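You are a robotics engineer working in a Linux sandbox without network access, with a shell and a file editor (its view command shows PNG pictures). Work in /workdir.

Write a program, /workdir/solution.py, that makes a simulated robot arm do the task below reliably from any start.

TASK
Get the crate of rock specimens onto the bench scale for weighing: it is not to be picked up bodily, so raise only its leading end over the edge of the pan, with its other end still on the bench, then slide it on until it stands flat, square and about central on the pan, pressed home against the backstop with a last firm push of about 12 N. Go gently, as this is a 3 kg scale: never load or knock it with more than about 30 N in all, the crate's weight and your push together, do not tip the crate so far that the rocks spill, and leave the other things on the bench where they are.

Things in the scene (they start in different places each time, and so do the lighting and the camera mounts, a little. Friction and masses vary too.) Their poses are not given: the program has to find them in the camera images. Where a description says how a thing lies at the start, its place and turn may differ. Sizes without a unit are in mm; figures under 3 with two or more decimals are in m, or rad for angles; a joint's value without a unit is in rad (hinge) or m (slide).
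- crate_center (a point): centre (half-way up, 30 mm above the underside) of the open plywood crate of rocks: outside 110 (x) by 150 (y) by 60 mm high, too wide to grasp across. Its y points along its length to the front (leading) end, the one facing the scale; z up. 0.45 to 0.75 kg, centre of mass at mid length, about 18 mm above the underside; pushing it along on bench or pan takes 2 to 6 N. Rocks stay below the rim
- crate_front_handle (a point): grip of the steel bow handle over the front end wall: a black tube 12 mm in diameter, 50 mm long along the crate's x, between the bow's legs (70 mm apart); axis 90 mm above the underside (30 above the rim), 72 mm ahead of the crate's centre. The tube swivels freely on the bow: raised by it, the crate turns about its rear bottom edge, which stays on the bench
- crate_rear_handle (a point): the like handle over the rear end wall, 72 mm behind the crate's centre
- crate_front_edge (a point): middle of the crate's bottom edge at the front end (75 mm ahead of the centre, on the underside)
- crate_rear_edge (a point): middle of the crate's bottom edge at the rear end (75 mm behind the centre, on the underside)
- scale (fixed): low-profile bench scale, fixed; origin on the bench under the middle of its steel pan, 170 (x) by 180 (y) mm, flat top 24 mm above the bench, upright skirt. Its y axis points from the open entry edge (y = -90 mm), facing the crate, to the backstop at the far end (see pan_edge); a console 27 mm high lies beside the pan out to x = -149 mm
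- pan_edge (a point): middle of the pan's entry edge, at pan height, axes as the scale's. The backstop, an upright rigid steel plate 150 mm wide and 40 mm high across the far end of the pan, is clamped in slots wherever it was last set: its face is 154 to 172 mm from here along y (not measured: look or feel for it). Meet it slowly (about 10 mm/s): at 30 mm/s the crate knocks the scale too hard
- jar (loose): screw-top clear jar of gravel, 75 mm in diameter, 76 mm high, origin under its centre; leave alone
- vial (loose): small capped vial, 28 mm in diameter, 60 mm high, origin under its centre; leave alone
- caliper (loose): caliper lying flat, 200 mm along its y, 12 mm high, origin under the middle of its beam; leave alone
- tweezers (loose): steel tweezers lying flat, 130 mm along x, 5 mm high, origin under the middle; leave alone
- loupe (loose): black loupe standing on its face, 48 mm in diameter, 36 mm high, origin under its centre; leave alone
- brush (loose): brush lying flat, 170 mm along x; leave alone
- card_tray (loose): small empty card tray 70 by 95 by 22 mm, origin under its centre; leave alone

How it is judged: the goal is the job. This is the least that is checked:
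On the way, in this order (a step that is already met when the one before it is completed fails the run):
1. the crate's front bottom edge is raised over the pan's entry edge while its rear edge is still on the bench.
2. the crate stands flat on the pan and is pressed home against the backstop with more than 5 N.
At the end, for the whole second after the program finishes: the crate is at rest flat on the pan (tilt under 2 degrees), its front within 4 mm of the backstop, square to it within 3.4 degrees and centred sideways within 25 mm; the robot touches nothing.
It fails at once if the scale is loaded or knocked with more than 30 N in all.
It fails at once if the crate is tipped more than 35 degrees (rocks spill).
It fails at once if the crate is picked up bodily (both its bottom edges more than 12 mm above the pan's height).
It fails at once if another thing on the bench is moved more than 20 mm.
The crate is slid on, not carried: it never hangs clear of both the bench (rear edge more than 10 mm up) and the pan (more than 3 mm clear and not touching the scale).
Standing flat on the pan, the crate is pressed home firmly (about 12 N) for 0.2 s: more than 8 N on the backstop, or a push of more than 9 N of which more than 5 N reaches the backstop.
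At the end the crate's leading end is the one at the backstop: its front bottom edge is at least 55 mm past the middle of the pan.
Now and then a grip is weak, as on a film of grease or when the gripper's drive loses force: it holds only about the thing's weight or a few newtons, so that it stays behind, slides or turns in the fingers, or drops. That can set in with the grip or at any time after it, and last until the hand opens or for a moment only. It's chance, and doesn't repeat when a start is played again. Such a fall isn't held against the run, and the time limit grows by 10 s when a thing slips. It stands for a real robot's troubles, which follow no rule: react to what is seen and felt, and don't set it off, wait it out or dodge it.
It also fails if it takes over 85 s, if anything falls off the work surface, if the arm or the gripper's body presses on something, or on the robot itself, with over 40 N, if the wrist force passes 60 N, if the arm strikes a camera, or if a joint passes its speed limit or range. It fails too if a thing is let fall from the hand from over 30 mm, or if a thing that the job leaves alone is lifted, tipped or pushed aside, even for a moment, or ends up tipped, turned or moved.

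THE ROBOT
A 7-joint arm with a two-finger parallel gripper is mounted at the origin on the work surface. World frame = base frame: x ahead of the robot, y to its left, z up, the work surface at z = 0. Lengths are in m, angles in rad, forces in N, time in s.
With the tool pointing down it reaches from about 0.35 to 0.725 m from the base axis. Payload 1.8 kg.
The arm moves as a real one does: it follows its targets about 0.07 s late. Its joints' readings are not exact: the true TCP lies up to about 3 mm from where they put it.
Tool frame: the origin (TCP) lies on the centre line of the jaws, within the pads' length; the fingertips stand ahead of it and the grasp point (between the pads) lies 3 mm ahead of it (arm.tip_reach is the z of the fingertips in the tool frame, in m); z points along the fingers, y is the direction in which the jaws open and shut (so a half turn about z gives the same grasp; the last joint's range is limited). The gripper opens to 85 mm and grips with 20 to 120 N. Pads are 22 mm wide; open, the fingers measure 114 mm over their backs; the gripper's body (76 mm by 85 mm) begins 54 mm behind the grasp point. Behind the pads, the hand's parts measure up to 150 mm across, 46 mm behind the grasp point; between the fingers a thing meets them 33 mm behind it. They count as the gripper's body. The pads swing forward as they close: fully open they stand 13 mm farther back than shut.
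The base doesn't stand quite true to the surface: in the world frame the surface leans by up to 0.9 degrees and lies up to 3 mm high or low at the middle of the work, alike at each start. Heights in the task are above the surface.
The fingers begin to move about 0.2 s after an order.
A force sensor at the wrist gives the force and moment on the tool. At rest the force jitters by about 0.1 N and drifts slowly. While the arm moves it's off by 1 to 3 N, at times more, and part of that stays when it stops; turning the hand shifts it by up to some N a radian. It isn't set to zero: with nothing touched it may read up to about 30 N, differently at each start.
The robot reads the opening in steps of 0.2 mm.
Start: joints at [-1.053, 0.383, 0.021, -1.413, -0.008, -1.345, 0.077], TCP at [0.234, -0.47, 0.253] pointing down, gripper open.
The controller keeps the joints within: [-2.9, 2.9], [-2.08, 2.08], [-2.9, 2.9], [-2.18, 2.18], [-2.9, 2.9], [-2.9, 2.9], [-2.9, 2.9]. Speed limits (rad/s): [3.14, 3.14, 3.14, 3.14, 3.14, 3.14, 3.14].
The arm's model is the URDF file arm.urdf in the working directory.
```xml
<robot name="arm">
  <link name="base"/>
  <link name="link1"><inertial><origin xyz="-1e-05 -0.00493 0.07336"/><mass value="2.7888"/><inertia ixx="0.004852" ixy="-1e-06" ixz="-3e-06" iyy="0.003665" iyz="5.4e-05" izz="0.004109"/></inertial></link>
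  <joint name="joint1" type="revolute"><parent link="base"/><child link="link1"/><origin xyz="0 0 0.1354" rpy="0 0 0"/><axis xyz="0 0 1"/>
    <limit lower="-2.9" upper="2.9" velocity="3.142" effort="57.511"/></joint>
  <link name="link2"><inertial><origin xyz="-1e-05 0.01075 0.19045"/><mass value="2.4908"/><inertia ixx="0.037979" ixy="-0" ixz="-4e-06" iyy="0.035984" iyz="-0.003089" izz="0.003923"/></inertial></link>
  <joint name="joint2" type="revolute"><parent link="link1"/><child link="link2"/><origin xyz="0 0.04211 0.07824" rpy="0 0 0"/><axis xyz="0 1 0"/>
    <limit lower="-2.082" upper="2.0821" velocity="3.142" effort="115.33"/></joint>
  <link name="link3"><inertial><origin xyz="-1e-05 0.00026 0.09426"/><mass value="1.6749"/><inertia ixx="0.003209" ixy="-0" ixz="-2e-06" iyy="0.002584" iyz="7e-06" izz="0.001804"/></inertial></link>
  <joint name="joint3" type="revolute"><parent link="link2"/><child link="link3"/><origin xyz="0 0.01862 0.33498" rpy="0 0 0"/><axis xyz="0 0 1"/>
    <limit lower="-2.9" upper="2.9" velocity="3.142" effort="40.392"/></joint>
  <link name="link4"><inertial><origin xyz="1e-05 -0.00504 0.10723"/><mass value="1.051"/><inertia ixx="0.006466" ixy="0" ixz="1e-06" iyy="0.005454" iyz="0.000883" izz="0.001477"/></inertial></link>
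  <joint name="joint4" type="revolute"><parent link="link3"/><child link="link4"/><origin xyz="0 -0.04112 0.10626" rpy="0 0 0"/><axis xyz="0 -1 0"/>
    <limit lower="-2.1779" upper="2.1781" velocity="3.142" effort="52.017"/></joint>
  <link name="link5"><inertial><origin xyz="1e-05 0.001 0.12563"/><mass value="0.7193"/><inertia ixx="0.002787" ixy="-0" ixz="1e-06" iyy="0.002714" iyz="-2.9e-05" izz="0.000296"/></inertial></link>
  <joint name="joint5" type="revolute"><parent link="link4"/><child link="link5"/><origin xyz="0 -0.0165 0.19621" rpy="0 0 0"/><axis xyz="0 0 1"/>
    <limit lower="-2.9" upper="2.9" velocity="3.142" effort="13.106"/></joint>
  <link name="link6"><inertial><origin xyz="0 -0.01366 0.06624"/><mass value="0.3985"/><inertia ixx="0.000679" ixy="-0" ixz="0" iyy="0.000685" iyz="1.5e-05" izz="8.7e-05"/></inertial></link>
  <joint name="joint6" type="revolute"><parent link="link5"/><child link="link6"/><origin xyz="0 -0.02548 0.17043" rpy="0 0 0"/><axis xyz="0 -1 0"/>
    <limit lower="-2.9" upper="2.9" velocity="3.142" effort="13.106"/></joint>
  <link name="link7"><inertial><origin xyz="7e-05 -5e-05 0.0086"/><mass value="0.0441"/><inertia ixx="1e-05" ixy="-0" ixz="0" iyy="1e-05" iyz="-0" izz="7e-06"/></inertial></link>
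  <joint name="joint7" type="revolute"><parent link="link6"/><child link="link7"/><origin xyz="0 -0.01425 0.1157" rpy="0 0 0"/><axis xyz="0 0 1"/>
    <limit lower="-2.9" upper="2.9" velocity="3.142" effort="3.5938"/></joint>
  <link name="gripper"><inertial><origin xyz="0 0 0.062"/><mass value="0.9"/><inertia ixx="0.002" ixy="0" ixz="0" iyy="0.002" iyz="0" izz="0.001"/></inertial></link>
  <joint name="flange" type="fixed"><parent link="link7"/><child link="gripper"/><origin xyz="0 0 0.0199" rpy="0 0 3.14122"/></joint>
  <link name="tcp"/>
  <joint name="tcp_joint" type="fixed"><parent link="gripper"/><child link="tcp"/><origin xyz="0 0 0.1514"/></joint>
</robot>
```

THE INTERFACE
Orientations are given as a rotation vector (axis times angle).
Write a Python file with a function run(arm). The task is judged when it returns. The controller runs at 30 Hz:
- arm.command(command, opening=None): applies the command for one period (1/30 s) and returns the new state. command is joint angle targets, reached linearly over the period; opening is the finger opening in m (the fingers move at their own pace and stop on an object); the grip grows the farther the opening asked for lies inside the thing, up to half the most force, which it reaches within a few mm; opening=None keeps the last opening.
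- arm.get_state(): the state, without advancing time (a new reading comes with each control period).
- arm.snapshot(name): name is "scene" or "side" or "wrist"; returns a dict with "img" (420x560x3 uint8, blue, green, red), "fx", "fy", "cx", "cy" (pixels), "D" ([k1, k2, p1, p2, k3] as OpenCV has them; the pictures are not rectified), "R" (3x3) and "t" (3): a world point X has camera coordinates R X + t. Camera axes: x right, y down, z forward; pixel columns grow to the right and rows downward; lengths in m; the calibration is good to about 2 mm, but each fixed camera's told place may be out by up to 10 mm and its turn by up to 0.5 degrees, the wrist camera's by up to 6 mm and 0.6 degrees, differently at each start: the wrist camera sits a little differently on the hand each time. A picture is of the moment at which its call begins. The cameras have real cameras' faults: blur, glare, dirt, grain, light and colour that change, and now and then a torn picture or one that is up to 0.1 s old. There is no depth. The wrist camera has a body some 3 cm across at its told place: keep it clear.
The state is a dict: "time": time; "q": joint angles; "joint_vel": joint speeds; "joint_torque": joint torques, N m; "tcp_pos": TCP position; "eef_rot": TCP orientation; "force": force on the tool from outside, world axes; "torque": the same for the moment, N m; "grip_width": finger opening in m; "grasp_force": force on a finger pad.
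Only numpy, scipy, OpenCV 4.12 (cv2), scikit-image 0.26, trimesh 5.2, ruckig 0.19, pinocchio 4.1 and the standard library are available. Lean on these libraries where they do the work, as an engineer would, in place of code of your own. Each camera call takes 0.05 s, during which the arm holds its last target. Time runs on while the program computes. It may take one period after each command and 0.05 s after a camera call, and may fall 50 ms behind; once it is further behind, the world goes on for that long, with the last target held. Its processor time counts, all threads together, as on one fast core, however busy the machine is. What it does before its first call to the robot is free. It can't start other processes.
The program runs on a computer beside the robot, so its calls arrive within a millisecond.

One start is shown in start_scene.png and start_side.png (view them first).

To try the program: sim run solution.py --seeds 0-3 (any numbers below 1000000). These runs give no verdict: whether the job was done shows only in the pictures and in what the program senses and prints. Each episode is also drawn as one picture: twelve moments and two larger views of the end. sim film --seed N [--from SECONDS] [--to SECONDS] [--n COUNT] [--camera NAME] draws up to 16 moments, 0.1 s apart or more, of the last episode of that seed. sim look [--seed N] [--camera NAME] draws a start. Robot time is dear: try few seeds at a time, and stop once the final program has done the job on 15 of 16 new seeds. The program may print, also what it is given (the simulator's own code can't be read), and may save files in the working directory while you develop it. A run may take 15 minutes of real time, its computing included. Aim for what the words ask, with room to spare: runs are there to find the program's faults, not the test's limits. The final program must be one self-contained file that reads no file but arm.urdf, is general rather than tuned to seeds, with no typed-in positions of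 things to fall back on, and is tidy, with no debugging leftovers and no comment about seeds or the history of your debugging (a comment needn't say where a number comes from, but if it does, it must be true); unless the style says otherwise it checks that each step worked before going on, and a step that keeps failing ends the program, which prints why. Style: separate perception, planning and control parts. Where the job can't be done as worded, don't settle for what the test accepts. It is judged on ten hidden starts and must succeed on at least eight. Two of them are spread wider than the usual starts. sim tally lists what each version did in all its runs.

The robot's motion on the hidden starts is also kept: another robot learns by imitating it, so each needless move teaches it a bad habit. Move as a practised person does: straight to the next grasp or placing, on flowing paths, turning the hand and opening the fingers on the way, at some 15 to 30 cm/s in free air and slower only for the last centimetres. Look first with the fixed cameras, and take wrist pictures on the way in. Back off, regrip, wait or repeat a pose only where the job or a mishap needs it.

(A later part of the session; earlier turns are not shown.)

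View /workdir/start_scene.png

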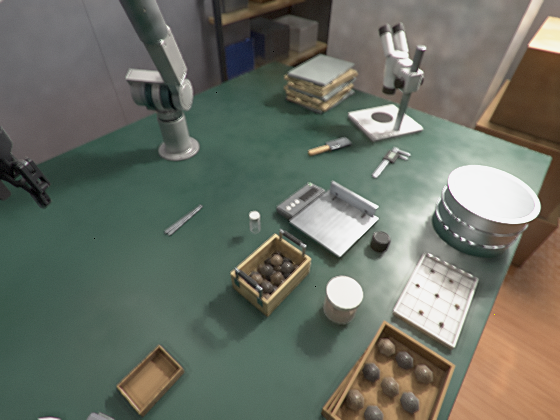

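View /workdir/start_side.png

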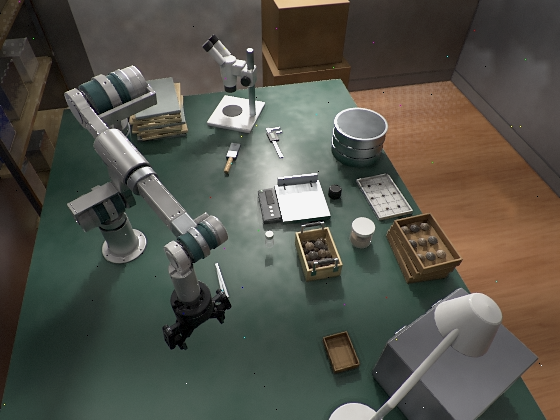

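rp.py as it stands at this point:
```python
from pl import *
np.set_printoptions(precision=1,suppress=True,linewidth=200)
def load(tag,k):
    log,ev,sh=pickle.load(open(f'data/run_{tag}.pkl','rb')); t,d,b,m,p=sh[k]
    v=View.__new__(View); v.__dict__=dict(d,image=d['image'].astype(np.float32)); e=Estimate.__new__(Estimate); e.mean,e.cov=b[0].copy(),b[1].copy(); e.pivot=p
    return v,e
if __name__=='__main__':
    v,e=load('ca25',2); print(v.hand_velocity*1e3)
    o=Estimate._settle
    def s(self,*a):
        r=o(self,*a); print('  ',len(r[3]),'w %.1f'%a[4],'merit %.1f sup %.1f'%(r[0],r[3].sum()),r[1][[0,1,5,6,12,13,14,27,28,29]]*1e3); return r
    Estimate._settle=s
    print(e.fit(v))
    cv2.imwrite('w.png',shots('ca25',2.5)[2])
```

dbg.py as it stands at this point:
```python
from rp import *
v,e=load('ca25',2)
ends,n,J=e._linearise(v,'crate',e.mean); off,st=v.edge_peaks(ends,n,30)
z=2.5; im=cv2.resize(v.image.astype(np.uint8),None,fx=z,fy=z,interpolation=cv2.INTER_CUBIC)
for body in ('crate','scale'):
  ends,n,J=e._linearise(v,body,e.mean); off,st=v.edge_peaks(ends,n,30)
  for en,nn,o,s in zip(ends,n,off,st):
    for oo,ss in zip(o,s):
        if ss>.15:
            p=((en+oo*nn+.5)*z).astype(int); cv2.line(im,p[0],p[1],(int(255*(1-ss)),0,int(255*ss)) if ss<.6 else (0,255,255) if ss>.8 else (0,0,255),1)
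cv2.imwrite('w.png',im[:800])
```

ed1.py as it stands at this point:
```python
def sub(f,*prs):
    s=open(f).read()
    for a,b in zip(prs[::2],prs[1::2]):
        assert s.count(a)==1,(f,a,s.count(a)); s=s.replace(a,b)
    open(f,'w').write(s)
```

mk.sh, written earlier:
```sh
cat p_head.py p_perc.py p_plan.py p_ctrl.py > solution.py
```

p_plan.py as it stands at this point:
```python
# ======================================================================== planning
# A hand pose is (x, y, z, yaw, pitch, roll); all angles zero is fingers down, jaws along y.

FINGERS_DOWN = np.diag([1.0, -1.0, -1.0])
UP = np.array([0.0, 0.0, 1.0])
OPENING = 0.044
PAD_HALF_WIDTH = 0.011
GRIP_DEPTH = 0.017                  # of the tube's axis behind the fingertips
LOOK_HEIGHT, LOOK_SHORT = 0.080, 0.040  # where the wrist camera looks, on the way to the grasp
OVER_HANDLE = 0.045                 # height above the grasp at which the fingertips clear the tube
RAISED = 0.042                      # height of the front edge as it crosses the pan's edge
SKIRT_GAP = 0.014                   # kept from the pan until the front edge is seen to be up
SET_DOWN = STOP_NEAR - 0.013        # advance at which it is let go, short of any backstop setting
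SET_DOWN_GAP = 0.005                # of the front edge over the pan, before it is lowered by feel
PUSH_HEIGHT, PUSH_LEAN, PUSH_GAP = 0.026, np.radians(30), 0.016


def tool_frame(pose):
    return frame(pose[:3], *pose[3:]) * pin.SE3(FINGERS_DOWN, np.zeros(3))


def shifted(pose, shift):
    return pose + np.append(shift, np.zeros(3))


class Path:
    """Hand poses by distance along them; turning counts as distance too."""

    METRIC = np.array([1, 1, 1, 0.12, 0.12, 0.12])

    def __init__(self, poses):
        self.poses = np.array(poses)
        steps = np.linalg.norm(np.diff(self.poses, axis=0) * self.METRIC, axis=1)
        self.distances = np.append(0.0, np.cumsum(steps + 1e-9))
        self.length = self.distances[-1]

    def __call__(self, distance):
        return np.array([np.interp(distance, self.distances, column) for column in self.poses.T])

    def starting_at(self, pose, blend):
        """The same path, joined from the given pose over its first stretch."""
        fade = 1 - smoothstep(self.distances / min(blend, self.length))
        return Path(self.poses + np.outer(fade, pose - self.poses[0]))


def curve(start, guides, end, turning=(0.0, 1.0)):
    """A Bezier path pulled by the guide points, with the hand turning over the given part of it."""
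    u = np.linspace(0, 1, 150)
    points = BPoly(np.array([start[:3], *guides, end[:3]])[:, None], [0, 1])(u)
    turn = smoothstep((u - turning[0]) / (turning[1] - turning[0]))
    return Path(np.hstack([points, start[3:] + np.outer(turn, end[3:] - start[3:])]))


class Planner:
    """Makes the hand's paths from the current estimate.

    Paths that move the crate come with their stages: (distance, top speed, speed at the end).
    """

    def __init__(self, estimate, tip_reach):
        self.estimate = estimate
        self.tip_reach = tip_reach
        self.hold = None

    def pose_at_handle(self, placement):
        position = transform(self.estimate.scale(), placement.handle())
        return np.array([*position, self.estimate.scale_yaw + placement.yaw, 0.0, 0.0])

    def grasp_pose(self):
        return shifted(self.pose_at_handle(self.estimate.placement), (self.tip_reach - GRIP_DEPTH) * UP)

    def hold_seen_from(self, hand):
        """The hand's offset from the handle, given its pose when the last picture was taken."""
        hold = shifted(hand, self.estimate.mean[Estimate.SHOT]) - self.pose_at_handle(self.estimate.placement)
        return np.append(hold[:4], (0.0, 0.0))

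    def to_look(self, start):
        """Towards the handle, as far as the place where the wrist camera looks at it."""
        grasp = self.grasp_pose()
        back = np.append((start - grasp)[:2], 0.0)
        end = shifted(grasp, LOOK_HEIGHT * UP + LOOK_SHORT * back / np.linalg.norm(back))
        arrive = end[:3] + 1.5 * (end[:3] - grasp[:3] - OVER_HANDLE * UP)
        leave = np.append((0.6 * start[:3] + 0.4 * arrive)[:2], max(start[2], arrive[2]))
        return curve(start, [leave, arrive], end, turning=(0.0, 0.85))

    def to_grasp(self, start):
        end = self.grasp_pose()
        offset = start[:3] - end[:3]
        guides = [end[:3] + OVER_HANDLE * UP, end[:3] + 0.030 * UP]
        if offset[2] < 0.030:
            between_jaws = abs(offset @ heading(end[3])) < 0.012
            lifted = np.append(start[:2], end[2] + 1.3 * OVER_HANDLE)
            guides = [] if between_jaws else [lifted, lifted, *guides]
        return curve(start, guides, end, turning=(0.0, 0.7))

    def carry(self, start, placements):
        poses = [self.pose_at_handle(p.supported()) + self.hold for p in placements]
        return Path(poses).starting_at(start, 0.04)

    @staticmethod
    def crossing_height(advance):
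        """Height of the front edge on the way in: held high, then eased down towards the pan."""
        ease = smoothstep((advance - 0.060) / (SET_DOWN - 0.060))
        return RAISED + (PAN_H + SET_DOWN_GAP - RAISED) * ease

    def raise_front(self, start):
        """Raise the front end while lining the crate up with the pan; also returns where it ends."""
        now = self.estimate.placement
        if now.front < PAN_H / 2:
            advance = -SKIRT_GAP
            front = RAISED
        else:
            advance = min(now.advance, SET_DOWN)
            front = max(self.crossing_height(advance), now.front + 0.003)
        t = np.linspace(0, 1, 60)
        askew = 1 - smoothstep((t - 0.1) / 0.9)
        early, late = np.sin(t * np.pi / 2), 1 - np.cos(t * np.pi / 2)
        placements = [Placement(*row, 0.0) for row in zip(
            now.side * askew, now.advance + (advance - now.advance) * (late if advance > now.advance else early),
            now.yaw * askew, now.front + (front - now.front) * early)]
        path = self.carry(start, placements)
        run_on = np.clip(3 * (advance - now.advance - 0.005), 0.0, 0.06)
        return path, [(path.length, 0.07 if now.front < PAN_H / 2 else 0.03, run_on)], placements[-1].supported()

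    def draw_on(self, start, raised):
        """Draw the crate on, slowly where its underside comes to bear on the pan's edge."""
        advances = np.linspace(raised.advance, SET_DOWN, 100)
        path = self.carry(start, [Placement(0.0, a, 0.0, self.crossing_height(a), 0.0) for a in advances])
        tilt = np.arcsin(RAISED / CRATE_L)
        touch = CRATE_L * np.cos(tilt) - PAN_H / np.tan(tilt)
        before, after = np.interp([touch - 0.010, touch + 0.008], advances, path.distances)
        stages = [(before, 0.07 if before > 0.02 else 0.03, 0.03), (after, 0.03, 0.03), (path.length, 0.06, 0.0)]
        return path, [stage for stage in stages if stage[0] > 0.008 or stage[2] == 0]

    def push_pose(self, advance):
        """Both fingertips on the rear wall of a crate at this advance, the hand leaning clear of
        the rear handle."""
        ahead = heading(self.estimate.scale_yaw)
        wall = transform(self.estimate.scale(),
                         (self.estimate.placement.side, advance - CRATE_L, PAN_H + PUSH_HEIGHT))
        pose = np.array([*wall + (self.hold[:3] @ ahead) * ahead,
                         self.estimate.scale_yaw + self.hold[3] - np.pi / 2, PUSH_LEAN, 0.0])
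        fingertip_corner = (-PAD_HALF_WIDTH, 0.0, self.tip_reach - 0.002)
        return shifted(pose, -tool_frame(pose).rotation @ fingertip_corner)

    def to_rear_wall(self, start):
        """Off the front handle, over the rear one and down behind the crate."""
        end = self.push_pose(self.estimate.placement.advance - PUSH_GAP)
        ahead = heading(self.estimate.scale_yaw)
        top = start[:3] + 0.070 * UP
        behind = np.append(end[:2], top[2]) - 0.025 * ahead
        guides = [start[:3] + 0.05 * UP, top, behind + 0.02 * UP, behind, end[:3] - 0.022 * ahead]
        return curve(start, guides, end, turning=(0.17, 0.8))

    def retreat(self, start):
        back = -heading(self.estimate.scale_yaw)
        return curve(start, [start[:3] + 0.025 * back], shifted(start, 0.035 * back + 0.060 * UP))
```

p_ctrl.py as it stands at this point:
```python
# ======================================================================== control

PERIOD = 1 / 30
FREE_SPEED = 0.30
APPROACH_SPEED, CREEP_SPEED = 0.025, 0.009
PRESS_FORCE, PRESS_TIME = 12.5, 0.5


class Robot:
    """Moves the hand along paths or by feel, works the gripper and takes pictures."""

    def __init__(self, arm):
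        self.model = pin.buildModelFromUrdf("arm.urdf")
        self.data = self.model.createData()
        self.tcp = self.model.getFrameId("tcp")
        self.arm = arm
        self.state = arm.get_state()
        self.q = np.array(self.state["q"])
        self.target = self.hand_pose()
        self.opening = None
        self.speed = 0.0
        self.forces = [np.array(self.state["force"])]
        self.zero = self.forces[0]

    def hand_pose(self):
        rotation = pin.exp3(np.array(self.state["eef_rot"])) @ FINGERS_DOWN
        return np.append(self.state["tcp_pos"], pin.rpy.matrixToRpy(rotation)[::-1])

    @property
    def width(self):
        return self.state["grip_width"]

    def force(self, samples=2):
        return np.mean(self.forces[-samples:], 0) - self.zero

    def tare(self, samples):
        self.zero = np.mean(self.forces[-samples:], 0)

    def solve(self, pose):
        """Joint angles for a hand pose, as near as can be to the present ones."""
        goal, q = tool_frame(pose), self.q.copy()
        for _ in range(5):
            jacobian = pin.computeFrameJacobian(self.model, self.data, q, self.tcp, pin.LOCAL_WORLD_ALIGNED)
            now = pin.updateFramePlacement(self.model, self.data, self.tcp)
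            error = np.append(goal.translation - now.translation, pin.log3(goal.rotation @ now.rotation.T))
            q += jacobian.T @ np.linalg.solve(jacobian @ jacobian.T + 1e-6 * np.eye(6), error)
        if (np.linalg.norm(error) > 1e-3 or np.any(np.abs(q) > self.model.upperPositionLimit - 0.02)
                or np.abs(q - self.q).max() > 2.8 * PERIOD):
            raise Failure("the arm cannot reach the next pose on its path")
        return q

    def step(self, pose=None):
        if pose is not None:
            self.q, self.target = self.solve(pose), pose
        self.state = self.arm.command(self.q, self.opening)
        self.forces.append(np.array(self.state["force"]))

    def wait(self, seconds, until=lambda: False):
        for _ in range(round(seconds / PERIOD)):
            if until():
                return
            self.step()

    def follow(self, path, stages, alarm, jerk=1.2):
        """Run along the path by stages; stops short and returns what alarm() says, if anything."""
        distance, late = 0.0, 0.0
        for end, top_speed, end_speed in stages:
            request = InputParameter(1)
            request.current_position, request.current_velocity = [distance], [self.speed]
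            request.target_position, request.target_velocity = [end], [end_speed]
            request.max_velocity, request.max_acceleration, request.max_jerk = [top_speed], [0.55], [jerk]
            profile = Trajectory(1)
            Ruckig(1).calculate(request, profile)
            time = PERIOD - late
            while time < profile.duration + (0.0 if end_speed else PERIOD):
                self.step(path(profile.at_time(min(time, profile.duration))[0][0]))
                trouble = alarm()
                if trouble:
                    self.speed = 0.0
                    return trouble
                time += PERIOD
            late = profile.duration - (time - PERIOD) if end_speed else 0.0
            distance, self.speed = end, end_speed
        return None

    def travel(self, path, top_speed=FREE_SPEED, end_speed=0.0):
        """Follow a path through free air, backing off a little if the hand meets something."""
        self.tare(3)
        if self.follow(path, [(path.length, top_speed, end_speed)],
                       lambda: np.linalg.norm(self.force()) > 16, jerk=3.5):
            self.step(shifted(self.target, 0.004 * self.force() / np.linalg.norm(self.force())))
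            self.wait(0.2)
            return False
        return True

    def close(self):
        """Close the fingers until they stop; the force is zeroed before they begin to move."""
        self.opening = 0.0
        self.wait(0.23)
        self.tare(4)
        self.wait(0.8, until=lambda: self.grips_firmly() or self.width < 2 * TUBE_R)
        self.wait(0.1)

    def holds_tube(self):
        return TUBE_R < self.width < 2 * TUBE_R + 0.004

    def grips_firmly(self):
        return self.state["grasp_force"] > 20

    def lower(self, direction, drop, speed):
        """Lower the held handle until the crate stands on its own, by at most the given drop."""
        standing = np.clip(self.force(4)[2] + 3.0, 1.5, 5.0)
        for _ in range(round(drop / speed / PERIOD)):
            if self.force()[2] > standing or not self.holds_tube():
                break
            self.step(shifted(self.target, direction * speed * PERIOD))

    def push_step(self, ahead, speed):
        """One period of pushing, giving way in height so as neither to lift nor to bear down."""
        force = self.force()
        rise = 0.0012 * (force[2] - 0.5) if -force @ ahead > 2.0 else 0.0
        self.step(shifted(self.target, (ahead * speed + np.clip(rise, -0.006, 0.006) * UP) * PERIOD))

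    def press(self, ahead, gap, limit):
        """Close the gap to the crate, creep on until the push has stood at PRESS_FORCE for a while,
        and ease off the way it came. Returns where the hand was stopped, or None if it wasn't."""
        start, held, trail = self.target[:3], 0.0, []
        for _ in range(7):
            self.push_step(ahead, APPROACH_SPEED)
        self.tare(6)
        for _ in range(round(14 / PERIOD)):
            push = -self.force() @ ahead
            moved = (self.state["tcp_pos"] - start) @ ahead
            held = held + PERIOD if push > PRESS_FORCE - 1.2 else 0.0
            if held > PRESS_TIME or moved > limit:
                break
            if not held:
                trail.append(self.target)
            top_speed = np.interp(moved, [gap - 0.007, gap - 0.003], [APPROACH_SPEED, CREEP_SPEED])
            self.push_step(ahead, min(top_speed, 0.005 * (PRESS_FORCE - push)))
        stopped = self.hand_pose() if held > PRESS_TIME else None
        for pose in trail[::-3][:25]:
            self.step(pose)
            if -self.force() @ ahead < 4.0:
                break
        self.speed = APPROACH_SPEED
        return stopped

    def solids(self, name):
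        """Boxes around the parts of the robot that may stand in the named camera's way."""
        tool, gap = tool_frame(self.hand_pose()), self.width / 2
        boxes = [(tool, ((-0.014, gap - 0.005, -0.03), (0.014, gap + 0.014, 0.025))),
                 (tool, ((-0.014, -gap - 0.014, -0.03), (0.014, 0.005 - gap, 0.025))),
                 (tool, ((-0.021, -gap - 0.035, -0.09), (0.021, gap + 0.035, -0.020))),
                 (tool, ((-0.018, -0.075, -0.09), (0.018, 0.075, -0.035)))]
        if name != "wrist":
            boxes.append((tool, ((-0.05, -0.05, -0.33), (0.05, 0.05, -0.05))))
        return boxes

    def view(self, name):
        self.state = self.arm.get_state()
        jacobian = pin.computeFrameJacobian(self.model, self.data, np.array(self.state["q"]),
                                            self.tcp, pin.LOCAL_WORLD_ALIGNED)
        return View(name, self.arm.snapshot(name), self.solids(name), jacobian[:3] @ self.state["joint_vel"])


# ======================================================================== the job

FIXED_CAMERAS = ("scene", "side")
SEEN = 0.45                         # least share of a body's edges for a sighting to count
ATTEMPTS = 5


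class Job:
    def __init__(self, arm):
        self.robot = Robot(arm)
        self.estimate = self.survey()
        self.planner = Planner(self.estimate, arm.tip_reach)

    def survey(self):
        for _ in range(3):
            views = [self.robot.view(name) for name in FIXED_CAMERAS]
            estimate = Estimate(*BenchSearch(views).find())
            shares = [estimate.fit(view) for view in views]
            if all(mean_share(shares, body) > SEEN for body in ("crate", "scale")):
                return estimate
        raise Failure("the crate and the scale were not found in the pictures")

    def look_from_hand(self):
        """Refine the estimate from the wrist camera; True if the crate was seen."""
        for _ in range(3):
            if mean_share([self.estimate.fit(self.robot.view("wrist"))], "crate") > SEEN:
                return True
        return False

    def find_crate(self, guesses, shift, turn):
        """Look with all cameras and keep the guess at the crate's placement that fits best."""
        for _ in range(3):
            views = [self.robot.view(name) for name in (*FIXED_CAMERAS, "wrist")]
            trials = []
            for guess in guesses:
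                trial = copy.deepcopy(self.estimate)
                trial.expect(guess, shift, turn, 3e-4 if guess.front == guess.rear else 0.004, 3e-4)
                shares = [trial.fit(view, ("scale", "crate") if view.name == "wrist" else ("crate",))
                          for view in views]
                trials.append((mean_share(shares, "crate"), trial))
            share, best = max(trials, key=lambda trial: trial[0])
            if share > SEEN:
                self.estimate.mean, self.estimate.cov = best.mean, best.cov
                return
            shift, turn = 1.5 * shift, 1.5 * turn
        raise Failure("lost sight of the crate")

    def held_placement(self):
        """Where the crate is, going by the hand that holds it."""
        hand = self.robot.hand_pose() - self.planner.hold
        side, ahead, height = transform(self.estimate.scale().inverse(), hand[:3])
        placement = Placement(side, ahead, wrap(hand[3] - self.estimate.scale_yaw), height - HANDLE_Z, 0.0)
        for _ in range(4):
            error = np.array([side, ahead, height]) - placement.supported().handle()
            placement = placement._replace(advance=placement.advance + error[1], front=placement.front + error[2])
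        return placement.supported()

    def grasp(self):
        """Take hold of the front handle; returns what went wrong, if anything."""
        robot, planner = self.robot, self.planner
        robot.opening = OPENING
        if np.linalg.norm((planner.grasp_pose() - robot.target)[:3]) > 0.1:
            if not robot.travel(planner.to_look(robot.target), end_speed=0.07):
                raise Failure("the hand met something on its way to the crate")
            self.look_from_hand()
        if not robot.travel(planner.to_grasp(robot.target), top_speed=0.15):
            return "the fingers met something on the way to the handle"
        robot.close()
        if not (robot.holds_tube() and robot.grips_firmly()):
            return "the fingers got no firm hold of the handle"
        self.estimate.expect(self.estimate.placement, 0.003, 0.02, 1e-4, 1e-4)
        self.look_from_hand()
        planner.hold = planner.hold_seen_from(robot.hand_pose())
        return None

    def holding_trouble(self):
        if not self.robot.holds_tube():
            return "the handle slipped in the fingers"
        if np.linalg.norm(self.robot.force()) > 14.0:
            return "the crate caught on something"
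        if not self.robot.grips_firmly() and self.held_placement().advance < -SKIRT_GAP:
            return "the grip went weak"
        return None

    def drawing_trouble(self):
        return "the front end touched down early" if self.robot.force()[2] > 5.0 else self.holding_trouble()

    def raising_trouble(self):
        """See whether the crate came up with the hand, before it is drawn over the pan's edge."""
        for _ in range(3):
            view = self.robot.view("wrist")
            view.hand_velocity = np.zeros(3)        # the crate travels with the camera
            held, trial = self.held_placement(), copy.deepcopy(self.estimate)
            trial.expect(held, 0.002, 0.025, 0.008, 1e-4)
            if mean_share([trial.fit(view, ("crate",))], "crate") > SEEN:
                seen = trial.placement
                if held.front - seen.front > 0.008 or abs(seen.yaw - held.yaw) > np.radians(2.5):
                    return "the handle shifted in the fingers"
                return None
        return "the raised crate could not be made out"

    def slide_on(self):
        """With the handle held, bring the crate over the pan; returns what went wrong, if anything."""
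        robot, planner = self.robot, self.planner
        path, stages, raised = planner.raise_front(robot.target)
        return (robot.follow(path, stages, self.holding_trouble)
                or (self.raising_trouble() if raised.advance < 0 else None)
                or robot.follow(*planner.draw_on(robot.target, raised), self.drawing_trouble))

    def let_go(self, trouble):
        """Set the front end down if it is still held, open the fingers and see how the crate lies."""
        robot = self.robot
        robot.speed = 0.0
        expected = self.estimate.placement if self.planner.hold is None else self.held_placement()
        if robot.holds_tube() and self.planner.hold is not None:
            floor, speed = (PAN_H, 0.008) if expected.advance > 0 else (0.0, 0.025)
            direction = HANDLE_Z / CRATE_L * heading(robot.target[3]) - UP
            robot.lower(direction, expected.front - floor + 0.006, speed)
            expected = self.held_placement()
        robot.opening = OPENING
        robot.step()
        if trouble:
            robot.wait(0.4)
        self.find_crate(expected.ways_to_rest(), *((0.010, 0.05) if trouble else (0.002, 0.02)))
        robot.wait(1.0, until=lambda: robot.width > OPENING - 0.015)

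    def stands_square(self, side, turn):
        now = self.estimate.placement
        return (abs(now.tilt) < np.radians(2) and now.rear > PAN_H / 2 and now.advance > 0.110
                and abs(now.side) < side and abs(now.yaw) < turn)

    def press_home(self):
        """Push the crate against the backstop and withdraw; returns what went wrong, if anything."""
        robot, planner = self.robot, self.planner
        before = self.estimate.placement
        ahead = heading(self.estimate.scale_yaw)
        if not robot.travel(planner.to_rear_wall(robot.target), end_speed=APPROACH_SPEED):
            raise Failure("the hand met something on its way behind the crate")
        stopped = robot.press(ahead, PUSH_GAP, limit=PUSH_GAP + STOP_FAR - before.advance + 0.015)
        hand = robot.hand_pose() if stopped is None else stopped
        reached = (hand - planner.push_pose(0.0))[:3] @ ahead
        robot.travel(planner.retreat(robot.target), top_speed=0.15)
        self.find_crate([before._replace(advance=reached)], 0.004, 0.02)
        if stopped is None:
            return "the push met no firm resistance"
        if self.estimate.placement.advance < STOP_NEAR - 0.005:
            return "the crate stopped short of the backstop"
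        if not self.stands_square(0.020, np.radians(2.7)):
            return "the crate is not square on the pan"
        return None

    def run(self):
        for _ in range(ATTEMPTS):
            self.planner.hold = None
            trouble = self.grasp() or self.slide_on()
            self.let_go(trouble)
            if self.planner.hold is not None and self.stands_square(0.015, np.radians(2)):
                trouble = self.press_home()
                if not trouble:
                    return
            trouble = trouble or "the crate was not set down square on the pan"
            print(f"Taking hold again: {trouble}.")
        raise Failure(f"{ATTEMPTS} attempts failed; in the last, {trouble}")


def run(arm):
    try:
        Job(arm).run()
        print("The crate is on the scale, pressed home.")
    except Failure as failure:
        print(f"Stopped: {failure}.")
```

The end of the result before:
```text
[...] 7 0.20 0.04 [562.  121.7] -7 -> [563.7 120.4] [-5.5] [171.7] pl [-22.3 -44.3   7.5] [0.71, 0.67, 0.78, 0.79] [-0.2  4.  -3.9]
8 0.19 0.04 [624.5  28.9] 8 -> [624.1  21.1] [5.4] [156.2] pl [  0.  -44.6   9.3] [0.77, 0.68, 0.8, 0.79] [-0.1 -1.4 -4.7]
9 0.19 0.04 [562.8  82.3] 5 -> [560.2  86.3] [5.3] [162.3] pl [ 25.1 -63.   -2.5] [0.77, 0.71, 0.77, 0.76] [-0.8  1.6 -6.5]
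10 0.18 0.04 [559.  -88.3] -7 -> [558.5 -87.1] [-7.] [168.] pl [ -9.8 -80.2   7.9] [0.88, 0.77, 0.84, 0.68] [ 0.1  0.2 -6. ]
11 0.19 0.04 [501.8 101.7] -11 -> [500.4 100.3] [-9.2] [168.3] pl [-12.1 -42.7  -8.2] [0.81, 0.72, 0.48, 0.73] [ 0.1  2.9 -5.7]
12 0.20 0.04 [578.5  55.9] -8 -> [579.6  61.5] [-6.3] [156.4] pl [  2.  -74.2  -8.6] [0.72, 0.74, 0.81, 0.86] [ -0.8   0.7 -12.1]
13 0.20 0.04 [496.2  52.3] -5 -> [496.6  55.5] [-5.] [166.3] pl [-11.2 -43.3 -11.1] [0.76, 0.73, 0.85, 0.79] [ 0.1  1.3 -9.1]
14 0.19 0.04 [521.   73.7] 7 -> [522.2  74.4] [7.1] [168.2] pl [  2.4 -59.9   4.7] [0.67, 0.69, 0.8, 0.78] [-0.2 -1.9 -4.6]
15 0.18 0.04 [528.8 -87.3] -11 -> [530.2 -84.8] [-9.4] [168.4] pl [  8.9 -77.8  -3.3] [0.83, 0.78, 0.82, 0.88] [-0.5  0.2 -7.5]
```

```bash
cd /workdir; cat > dbg.py <<'E'
from rp import *
rng=np.random.default_rng(1); T=[]
for tag,k in (('f896',2),('20eb',4),('a3e6',7)):
  sh=pickle.load(open(f'data/run_{tag}.pkl','rb'))[2]; v,e0=load(tag,k); bodies=('crate',) if k==4 else ('scale','crate')
  for n in range(10):
    e=copy.deepcopy(e0); e.mean=sh[k][3]+.7*rng.multivariate_normal(np.zeros(33),e0.cov); q=e.fit(v,bodies)
    print(tag,np.array(list(q.values()))*100,np.array(e.placement)*[1e3,1e3,57.3,1e3,1e3],v.project(e.camera(v,e.mean),np.array([transform(e.crate(),(0,-.003,.09)),e.scale().translation])).ravel())
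for tag in ('f896','20eb','a3e6','6c8a'):
  for k in (0,1,2,3,5,7):
    v,e0=load(tag,k); S=[]
    for d in ((.03,.03),(-.03,.025),(.025,-.04),(0,.04),(.15,0)):
        e=copy.deepcopy(e0); e.mean[:2]+=d; e.mean[5:7]+=d; q=e.fit(v); S.append([round(100*(x or 0)) for x in q.values()])
    print(tag,k,v.name,S)
E
OMP_NUM_THREADS=1 python3 dbg.py
```

```text
f896 [88.8 75.9] [ 27.1 -68.4  -2.9   0.    0.1] [245.3 193.5 179.9 202.2]
f896 [88.4 75.6] [ 26.1 -69.1  -3.    0.1  -0. ] [245.1 192.7 180.  202. ]
f896 [90.5 79.6] [ 27.7 -72.2  -2.7   0.1   0. ] [252.1 194.8 180.1 202.3]
f896 [88.9 75.7] [ 26.8 -73.5  -2.6  -0.    0. ] [252.9 193.8 180.1 202.3]
f896 [90.5 76.5] [ 26.8 -68.6  -2.8  -0.   -0. ] [245.  193.2 180.  202.2]
f896 [88.4 76.1] [ 26.5 -69.   -3.2   0.   -0.1] [245.6 192.8 179.9 202. ]
f896 [90.  76.8] [ 26.8 -68.8  -2.6  -0.    0. ] [245.1 193.6 179.9 202.3]
f896 [90.3 76.4] [ 27.2 -68.8  -2.7   0.1   0.1] [245.4 193.2 179.9 202.4]
f896 [89.6 76.3] [ 27.4 -68.5  -2.5   0.1  -0. ] [245.5 193.7 179.9 202.4]
f896 [90.  76.3] [ 26.6 -68.8  -3.   -0.    0. ] [245.3 193.3 179.9 201.9]
20eb [76.4] [ -0.8 -20.2   0.6  39.   -0. ] [328.4 284.2 247.9 207.2]
20eb [74.2] [ -0.5 -16.6   0.1  44.6  -0.1] [330.9 286.2 248.9 206.8]
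20eb [83.8] [ -0.6 -16.5   0.2  44.1   0. ] [331.4 289.6 249.2 207.9]
20eb [82.8] [  0.  -16.1   0.1  44.    0. ] [331.3 290.1 249.6 208.4]
20eb [75.3] [ -1.2 -18.3   0.3  39.4   0. ] [328.6 284.3 250.1 207.1]
20eb [74.8] [ -2.1 -14.6  -0.   44.6   0.1] [330.9 286.3 251.3 204.9]
20eb [84.1] [  0.8 -16.1   0.2  43.3  -0. ] [330.9 289.3 249.6 209.9]
20eb [84.8] [  0.7 -15.4   0.2  43.8  -0.1] [331.3 289.7 250.6 209.7]
20eb [75.3] [ -0.8 -16.5   0.   44.8  -0. ] [331.1 286.2 249.  206.5]
20eb [76.7] [ -1.4 -19.4   0.6  38.6  -0.1] [328.5 284.  248.8 206.8]
a3e6 [82.3 61.8] [  0.8 150.9  -0.9  24.6  22.2] [339.1 301.6 514.  220.9]
a3e6 [81.7 70.4] [  0.5 149.   -0.6  24.2  24.2] [341.2 302.9 515.4 221.2]
a3e6 [84.3 62. ] [  0.4 152.4  -0.6  24.7  22.5] [334.5 301.5 513.6 221.4]
a3e6 [84.2 72. ] [  0.2 148.7  -0.4  23.4  24.1] [340.  300.6 513.6 221.2]
a3e6 [84.5 68.2] [  0.3 149.1  -0.5  24.   24. ] [339.9 301.  513.8 220.8]
a3e6 [81.  61.4] [  0.6 152.4  -0.6  24.5  22.4] [334.8 301.9 513.5 220.9]
a3e6 [84.1 61.9] [ -0.2 152.1  -0.2  24.2  22. ] [335.2 301.1 512.7 221. ]
a3e6 [83.6 60.5] [  0.8 151.1  -0.7  25.   22.6] [339.3 302.9 514.1 221.8]
a3e6 [84.5 69.2] [  0.2 148.7  -0.5  23.2  23.5] [340.1 300.3 513.4 220.8]
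a3e6 [84.8 63.1] [  0.3 152.4  -0.4  23.8  22.4] [334.3 302.3 514.6 221.5]
f896 0 scene [[77, 71], [75, 71], [62, 67], [76, 71], [25, 12]]
f896 1 side [[40, 21], [78, 72], [30, 26], [78, 69], [32, 5]]
f896 2 wrist [[40, 12], [89, 79], [27, 15], [57, 57], [33, 13]]
f896 3 wrist [[1, 15], [0, 25], [3, 18], [35, 52], [12, 17]]
f896 5 scene [[13, 29], [22, 36], [23, 22], [51, 45], [10, 12]]
f896 7 wrist [[20, 39], [29, 12], [16, 23], [34, 48], [32, 5]]
20eb 0 scene [[64, 67], [61, 66], [69, 66], [57, 66], [19, 19]]
20eb 1 side [[38, 31], [78, 75], [38, 23], [78, 71], [26, 6]]
20eb 2 wrist [[45, 53], [36, 11], [45, 44], [55, 38], [24, 1]]
20eb 3 wrist [[24, 7], [35, 11], [20, 27], [47, 53], [24, 1]]
20eb 5 scene [[15, 30], [40, 34], [11, 30], [25, 48], [17, 9]]
20eb 7 wrist [[1, 40], [48, 14], [13, 21], [35, 49], [36, 10]]
a3e6 0 scene [[37, 51], [50, 67], [61, 63], [53, 67], [27, 22]]
a3e6 1 side [[80, 82], [41, 32], [66, 57], [79, 82], [26, 9]]
a3e6 2 wrist [[32, 11], [56, 19], [31, 19], [65, 44], [41, 3]]
a3e6 3 wrist [[5, 15], [0, 17], [13, 24], [0, 54], [39, 13]]
a3e6 5 scene [[11, 32], [32, 35], [19, 34], [31, 47], [10, 23]]
a3e6 7 wrist [[13, 47], [44, 17], [31, 20], [42, 48], [36, 26]]
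6c8a 0 scene [[53, 73], [78, 71], [59, 40], [78, 72], [20, 15]]
6c8a 1 side [[58, 53], [35, 11], [48, 44], [57, 51], [16, 15]]
6c8a 2 wrist [[28, 45], [40, 21], [29, 4], [52, 27], [42, 1]]
6c8a 3 wrist [[2, 26], [12, 19], [17, 10], [39, 60], [31, 5]]
6c8a 5 scene [[19, 35], [42, 38], [14, 32], [13, 43], [22, 11]]
6c8a 7 wrist [[2, 47], [42, 17], [25, 17], [33, 35], [30, 6]]
```

```bash
cd /workdir; cat > e.py <<'E'
from ed1 import sub
def between(f,a,b,new):
    s=open(f).read(); i=s.index(a); j=s.index(b,i); open(f,'w').write(s[:i]+new+s[j:])
sub('p_plan.py','STOP_NEAR - 0.013 ','STOP_NEAR - 0.015 ',
'[start[:3] + 0.025 * back], shifted(start, 0.035 * back + 0.060 * UP)','[start[:3] + 0.022 * back], shifted(start, 0.028 * back + 0.065 * UP)')
between('p_ctrl.py','    def push_step','    def solids','''    def push_step(self, ahead, speed, bearing, floor):
        """One period of pushing, giving way in height so as to bear down by about `bearing`.

        Under load the arm's spring also dips the fingertips, so height follows the push a little.
        """
        force, rise = self.force(), 0.0
        if -force @ ahead > (4.0 if speed > 0 else 0.0):
            rise = 0.25 * speed
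        if -force @ ahead > 2.0:
            rise += np.clip(0.0015 * (force[2] - bearing), -0.008, 0.008)
        pose = shifted(self.target, (ahead * speed + rise * UP) * PERIOD)
        pose[2] = np.clip(pose[2], floor, floor + 0.016)
        self.step(pose)

    def press(self, ahead, gap, limit):
        """Close the gap to the crate, creep on until the push has stood at PRESS_FORCE for a while,
        and ease off. Returns the pose at which the hand stood and whether it was firmly stopped."""
        start, held = self.target[:3], 0.0
        floor = start[2] - 0.005
        for _ in range(7):
            self.step(shifted(self.target, ahead * APPROACH_SPEED * PERIOD))
        self.tare(6)
        for _ in range(round(14 / PERIOD)):
            force = self.force()
            push, moved = -force @ ahead, (self.state["tcp_pos"] - start) @ ahead
            held = held + PERIOD if push > PRESS_FORCE - 1.2 else 0.0
            if held > PRESS_TIME or moved > limit:
                break
            top_speed = np.interp(moved, [gap - 0.007, gap - 0.003], [APPROACH_SPEED, CREEP_SPEED])
            room = PRESS_FORCE - push - max(force[2] - 3.0, 0.0)
            self.push_step(ahead, np.clip(0.005 * room, -CREEP_SPEED, top_speed), 1.0, floor)
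        stood = self.hand_pose()

        # Rising while the fingertips still rub on the wall would lift the crate's end and drop it.
        self.speed = 0.035
        for _ in range(round(1.5 / PERIOD)):
            self.push_step(ahead, -self.speed, 2.0, floor)
            if (stood - self.hand_pose())[:3] @ ahead > 0.002:
                break
        return stood, held > PRESS_TIME

''')
sub('p_ctrl.py',
'''        stopped = robot.press(''','''        stood, pressed = robot.press(''',
'''        hand = robot.hand_pose() if stopped is None else stopped
        reached = (hand -''','''        reached = (stood -''','if stopped is None:','if not pressed:',
'before._replace(advance=reached)','before._replace(advance=reached, front=PAN_H, rear=PAN_H)',
'STOP_NEAR - 0.005','STOP_NEAR - 0.008',
'SEEN = 0.45 ','SEEN = 0.50 ',
'''        for _ in range(3):
            view = self.robot.view("wrist")
''','''        for name in ("wrist", "wrist", *FIXED_CAMERAS):
            view = self.robot.view(name)
''',
'trial.expect(held, 0.002, 0.025, 0.008, 1e-4)','trial.expect(held, 0.002, 0.02, 0.008, 1e-4)',
'seen.front > 0.008','seen.front > 0.009',
'jerk=3.5','jerk=2.2','[0.55], [jerk]','[0.5], [jerk]',
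'planner.to_grasp(robot.target), top_speed=0.15','planner.to_grasp(robot.target), top_speed=0.12')
E
python3 e.py; sh mk.sh
cat > fault.py <<'E'
def mk(A,FAULT):
    st={'t':None,'done':False}
    def hook(o):
        j=getattr(A,'job',None); h=getattr(getattr(j,'planner',None),'hold',None)
        if st['done'] or h is None: return o
        if 'k' not in st:
            st['k']=int(abs(j.estimate.mean[5])*1e5)%1000
            import glob
            n=0
            while True:
                try: os.mkdir(f'data/lock{n}'); break
                except FileExistsError: n+=1
            st['f']=FAULT[n%len(FAULT)].split(':'); print('FAULT',st['f'])
        kind,val,dur=st['f']; p=j.held_placement()
        if st['t'] is None and (p.front if kind=='h' else p.advance)*1e3>float(val): st['t']=A.t; print('fault at',A.t)
        if st['t'] is None: return o
        if o or A.t>st['t']+float(dur): st['done']=True; return o
        return 0.0135
    return hook
A.hook=mk(A,FAULT)
E
rm -rf data/lock*; echo "h:5:0.5 a:-45:0.3 a:10:0.4 a:55:0.4 a:85:3" > fault.txt; sim run dev.py --seeds 13-17 | tee out.txt | cut -c1-260
```

```text
seed 13: ran (24.36 s, 0.24 s of it while the program computed)
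  peaks (forces smoothed over 0.04 s; joint_speed as a share of its limit): {'wrist_N': 12.26, 'joint_speed': 0.34}
  printed:
      0.0-  0.0 survey          [-11.2 -43.3 -11.1   0.    0. ] sc [496.6  55.5  -5.  166.3]  sc:0.76/0.73 si:0.85/0.79
      2.7-  2.7 look_from_hand True [ -9.9 -45.4 -11.    0.    0. ] sc [497.4  54.4  -5.2 167. ]  wr:0.91/0.84
      4.4-  4.4 look_from_hand True [ -8.9 -45.6 -11.1   0.    0. ] sc [496.8  54.5  -5.3 166.8]  wr:0.96/0.86
    FAULT ['a', '-45', '0.3']
    fault at 5.175
      4.4-  5.4 slide_on       the grip went weak [ -8.9 -45.6 -11.1   0.    0. ] sc [496.8  54.5  -5.3 166.8] [0.5 1.1 5.2 0.3] 
      5.4-  6.0 let_go         None [ -1.7 -33.9  -4.9   0.1   0. ] sc [496.8  54.9  -5.3 166.9] [0.5 1.1 5.2 0.3] sc:0.75 si:0.81 wr:0.92/0.88
    Taking hold again: the grip went weak.
      7.6-  7.6 look_from_hand True [ -1.1 -34.4  -5.    0.1   0. ] sc [496.6  55.1  -5.4 166.8]  wr:0.96/0.87
      8.6-  8.6 raising_trouble None [ -1.1 -34.4  -5.    0.1   0. ] sc [496.6  55.1  -5.4 166.8] [0.2 0.7 5.4 0.2] wr:0.85 seen[ -0.1 -19.6  -0.8  42.2   0. ] held[ -0.6 -20.3  -0.7  40.5   0. ]
     12.2- 13.3 let_go         None [  0.8 140.5  -0.3  24.2  24. ] sc [496.4  55.   -5.3 166.8] [0.2 0.7 5.4 0.2] sc:0.73 si:0.72 wr:0.81/0.47
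     13.3- 22.9 press_home     None [ -1.  166.7   0.5  24.1  24.1] sc [496.5  55.   -5.3 166.8] [0.2 0.7 5.4 0.2] sc:0.62 si:0.82 wr:0.89/0.61
    The crate is on the scale, pressed home.
    tag 5e6c
seed 14: ran (25.16 s, 0.24 s of it while the program computed)
  peaks (forces smoothed over 0.04 s; joint_speed as a share of its limit): {'wrist_N': 12.18, 'joint_speed': 0.32}
  printed:
      0.0-  0.0 survey          [  2.4 -59.9   4.7   0.    0. ] sc [522.2  74.5   7.1 168.2]  sc:0.67/0.69 si:0.80/0.79
      2.9-  2.9 look_from_hand True [  3.2 -61.3   5.2   0.    0. ] sc [522.4  73.6   6.7 168.5]  wr:0.91/0.75
      4.6-  4.6 look_from_hand True [  3.5 -61.2   5.1   0.    0. ] sc [522.3  73.4   6.7 168.5]  wr:0.92/0.69
    FAULT ['a', '10', '0.4']
      5.7-  5.7 raising_trouble None [  3.5 -61.2   5.1   0.    0. ] sc [522.3  73.4   6.7 168.5] [-0.1 -1.1  5.6 -0. ] wr:0.73 seen[  0.4 -17.5  -0.1  45.7  -0. ] held[  0.4 -18.2  -0.   42.8   0. ]
    fault at 6.225
      4.6-  8.4 slide_on       the front end touched down early [  3.5 -61.2   5.1   0.    0. ] sc [522.3  73.4   6.7 168.5] [-0.1 -1.1  5.6 -0. ] 
      8.4-  8.9 let_go         None [ 1.3 93.5  0.5 24.  24. ] sc [522.3  73.8   6.8 168.9] [-0.1 -1.1  5.6 -0. ] sc:0.43 si:0.38 wr:0.88/0.38 sc:0.59 si:0.67 wr:0.88/0.59
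    Taking hold again: the front end touched down early.
     10.1- 10.1 look_from_hand True [ 1.7 93.6  0.6 24.  24. ] sc [522.2  73.8   6.8 168.7]  wr:0.85/0.63
     12.5- 13.7 let_go         None [  0.8 141.1  -0.3  24.   24. ] sc [522.3  73.8   6.8 168.5] [ 0.3 -0.9  5.4 -0.4] sc:0.60 si:0.64 wr:0.87/0.57
     13.7- 23.7 press_home     None [ -0.5 169.1   0.1  24.1  24. ] sc [522.7  72.9   6.7 168.8] [ 0.3 -0.9  5.4 -0.4] sc:0.62 si:0.73 wr:0.83/0.49
    The crate is on the scale, pressed home.
    tag 1bbf
seed 15: ran (24.66 s, 0.24 s of it while the program computed)
  peaks (forces smoothed over 0.04 s; joint_speed as a share of its limit): {'wrist_N': 12.33, 'joint_speed': 0.31}
  printed:
      0.0-  0.0 survey          [  8.9 -77.8  -3.2   0.    0. ] sc [530.2 -84.8  -9.4 168.4]  sc:0.83/0.78 si:0.82/0.88
      2.4-  2.4 look_from_hand True [ 10.  -79.3  -3.2   0.    0. ] sc [530.2 -81.7  -9.5 168.9]  wr:0.93/0.81
      4.1-  4.1 look_from_hand True [ 10.5 -78.4  -3.6   0.    0. ] sc [530.1 -81.7  -9.4 169. ]  wr:0.94/0.81
    FAULT ['h', '5', '0.5']
    fault at 4.6083
      4.1-  4.8 slide_on       the grip went weak [ 10.5 -78.4  -3.6   0.    0. ] sc [530.1 -81.7  -9.4 169. ] [-1.1 -3.6  5.8  0.4] 
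      4.8-  5.8 let_go         None [  5.  -62.7  -2.4   0.1  -0. ] sc [530.1 -81.7  -9.4 169. ] [-1.1 -3.6  5.8  0.4] sc:0.79 si:0.89 wr:0.95/0.85
    Taking hold again: the grip went weak.
      7.1-  7.1 look_from_hand True [  5.8 -61.4  -2.7   0.1  -0. ] sc [529.7 -82.   -9.4 169.1]  wr:0.94/0.84
      8.3-  8.3 raising_trouble None [  5.8 -61.4  -2.7   0.1  -0. ] sc [529.7 -82.   -9.4 169.1] [-0.9 -3.2  5.4  0.3] wr:0.81 seen[  2.  -15.9  -0.3  45.6   0. ] held[  1.9 -16.6  -0.2  43.6   0. ]
     11.9- 13.0 let_go         None [  1.5 140.7  -0.2  24.1  24. ] sc [529.5 -82.   -9.4 168.6] [-0.9 -3.2  5.4  0.3] sc:0.77 si:0.70 wr:0.81/0.46
     13.0- 23.2 press_home     None [  0.2 168.1   0.2  24.1  24.1] sc [528.9 -83.5  -9.5 168.7] [-0.9 -3.2  5.4  0.3] sc:0.71 si:0.82 wr:0.84/0.45
    The crate is on the scale, pressed home.
    tag 72b5
seed 16: ran (21.22 s, 0.23 s of it while the program computed)
  peaks (forces smoothed over 0.04 s; joint_speed as a share of its limit): {'wrist_N': 11.8, 'joint_speed': 0.33}
  printed:
      0.0-  0.0 survey          [ -2.8 -84.    8.2   0.    0. ] sc [615.6  31.9  -3.2 157.4]  sc:0.68/0.75 si:0.80/0.84
      2.8-  2.8 look_from_hand True [ -2.2 -85.6   8.3   0.    0. ] sc [611.7  33.2  -3.4 158. ]  wr:0.96/0.74
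      4.5-  4.5 look_from_hand True [ -1.8 -86.1   8.4   0.    0. ] sc [611.1  33.5  -3.4 158.1]  wr:0.87/0.66
    FAULT ['a', '55', '0.4']
      5.9-  5.9 raising_trouble None [ -1.8 -86.1   8.4   0.    0. ] sc [611.1  33.5  -3.4 158.1] [ 1.1 -1.3  5.5 -0. ] wr:0.74 seen[ -0.8 -18.5  -0.   44.    0. ] held[ -1.  -19.    0.   41.7   0. ]
    fault at 7.2833
      4.5-  9.3 slide_on       the front end touched down early [ -1.8 -86.1   8.4   0.    0. ] sc [611.1  33.5  -3.4 158.1] [ 1.1 -1.3  5.5 -0. ] 
      9.3-  9.7 let_go         None [  3.7 131.7   0.7  24.   23.9] sc [610.4  33.2  -3.4 156.4] [ 1.1 -1.3  5.5 -0. ] sc:0.69 si:0.70 wr:0.83/0.49
      9.7- 19.8 press_home     None [  5.2 155.9   0.4  24.1  24. ] sc [609.1  32.1  -3.4 156.5] [ 1.1 -1.3  5.5 -0. ] sc:0.67 si:0.80 wr:0.82/0.54
    The crate is on the scale, pressed home.
    tag 1eda
seed 17: ran (21.93 s, 0.2 s of it while the program computed)
  peaks (forces smoothed over 0.04 s; joint_speed as a share of its limit): {'wrist_N': 12.55, 'joint_speed': 0.34}
  printed:
      0.0-  0.0 survey          [-22.4 -61.    2.6   0.   -0. ] sc [500.7  73.   -2.3 163.8]  sc:0.55/0.68 si:0.80/0.74
      2.7-  2.7 look_from_hand True [-20.8 -63.7   2.7   0.   -0. ] sc [502.1  77.5  -2.8 164.5]  wr:0.89/0.63
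      4.4-  4.4 look_from_hand True [-18.9 -68.9   2.6   0.   -0. ] sc [501.3  80.1  -2.9 164.6]  wr:0.94/0.88
    FAULT ['a', '85', '3']
      5.7-  5.7 raising_trouble None [-18.9 -68.9   2.6   0.   -0. ] sc [501.3  80.1  -2.9 164.6] [0.2 0.5 6.3 0.2] wr:0.86 seen[ -0.1 -18.3   0.   44.5   0. ] held[ -0.4 -19.5   0.   42.6   0. ]
    fault at 8.0167
      9.3- 11.0 let_go         None [ -1.9 146.3   0.2  24.1  24. ] sc [502.4  76.5  -2.8 167.2] [0.2 0.5 6.3 0.2] sc:0.54 si:0.70 wr:0.86/0.73
     11.0- 20.3 press_home     None [ -4.8 168.3  -0.1  24.   24. ] sc [500.   78.3  -2.9 167.1] [0.2 0.5 6.3 0.2] sc:0.58 si:0.00 wr:0.77/0.40 sc:0.58 si:0.00 wr:0.77/0.45
    The crate is on the scale, pressed home.
    tag f03b
seed 13 drawn, picture: /workdir/pics/film_35_13.png
seed 14 drawn, picture: /workdir/pics/film_35_14.png
seed 15 drawn, picture: /workdir/pics/film_35_15.png
seed 16 drawn, picture: /workdir/pics/film_35_16.png
seed 17 drawn, picture: /workdir/pics/film_35_17.png
5 run
```

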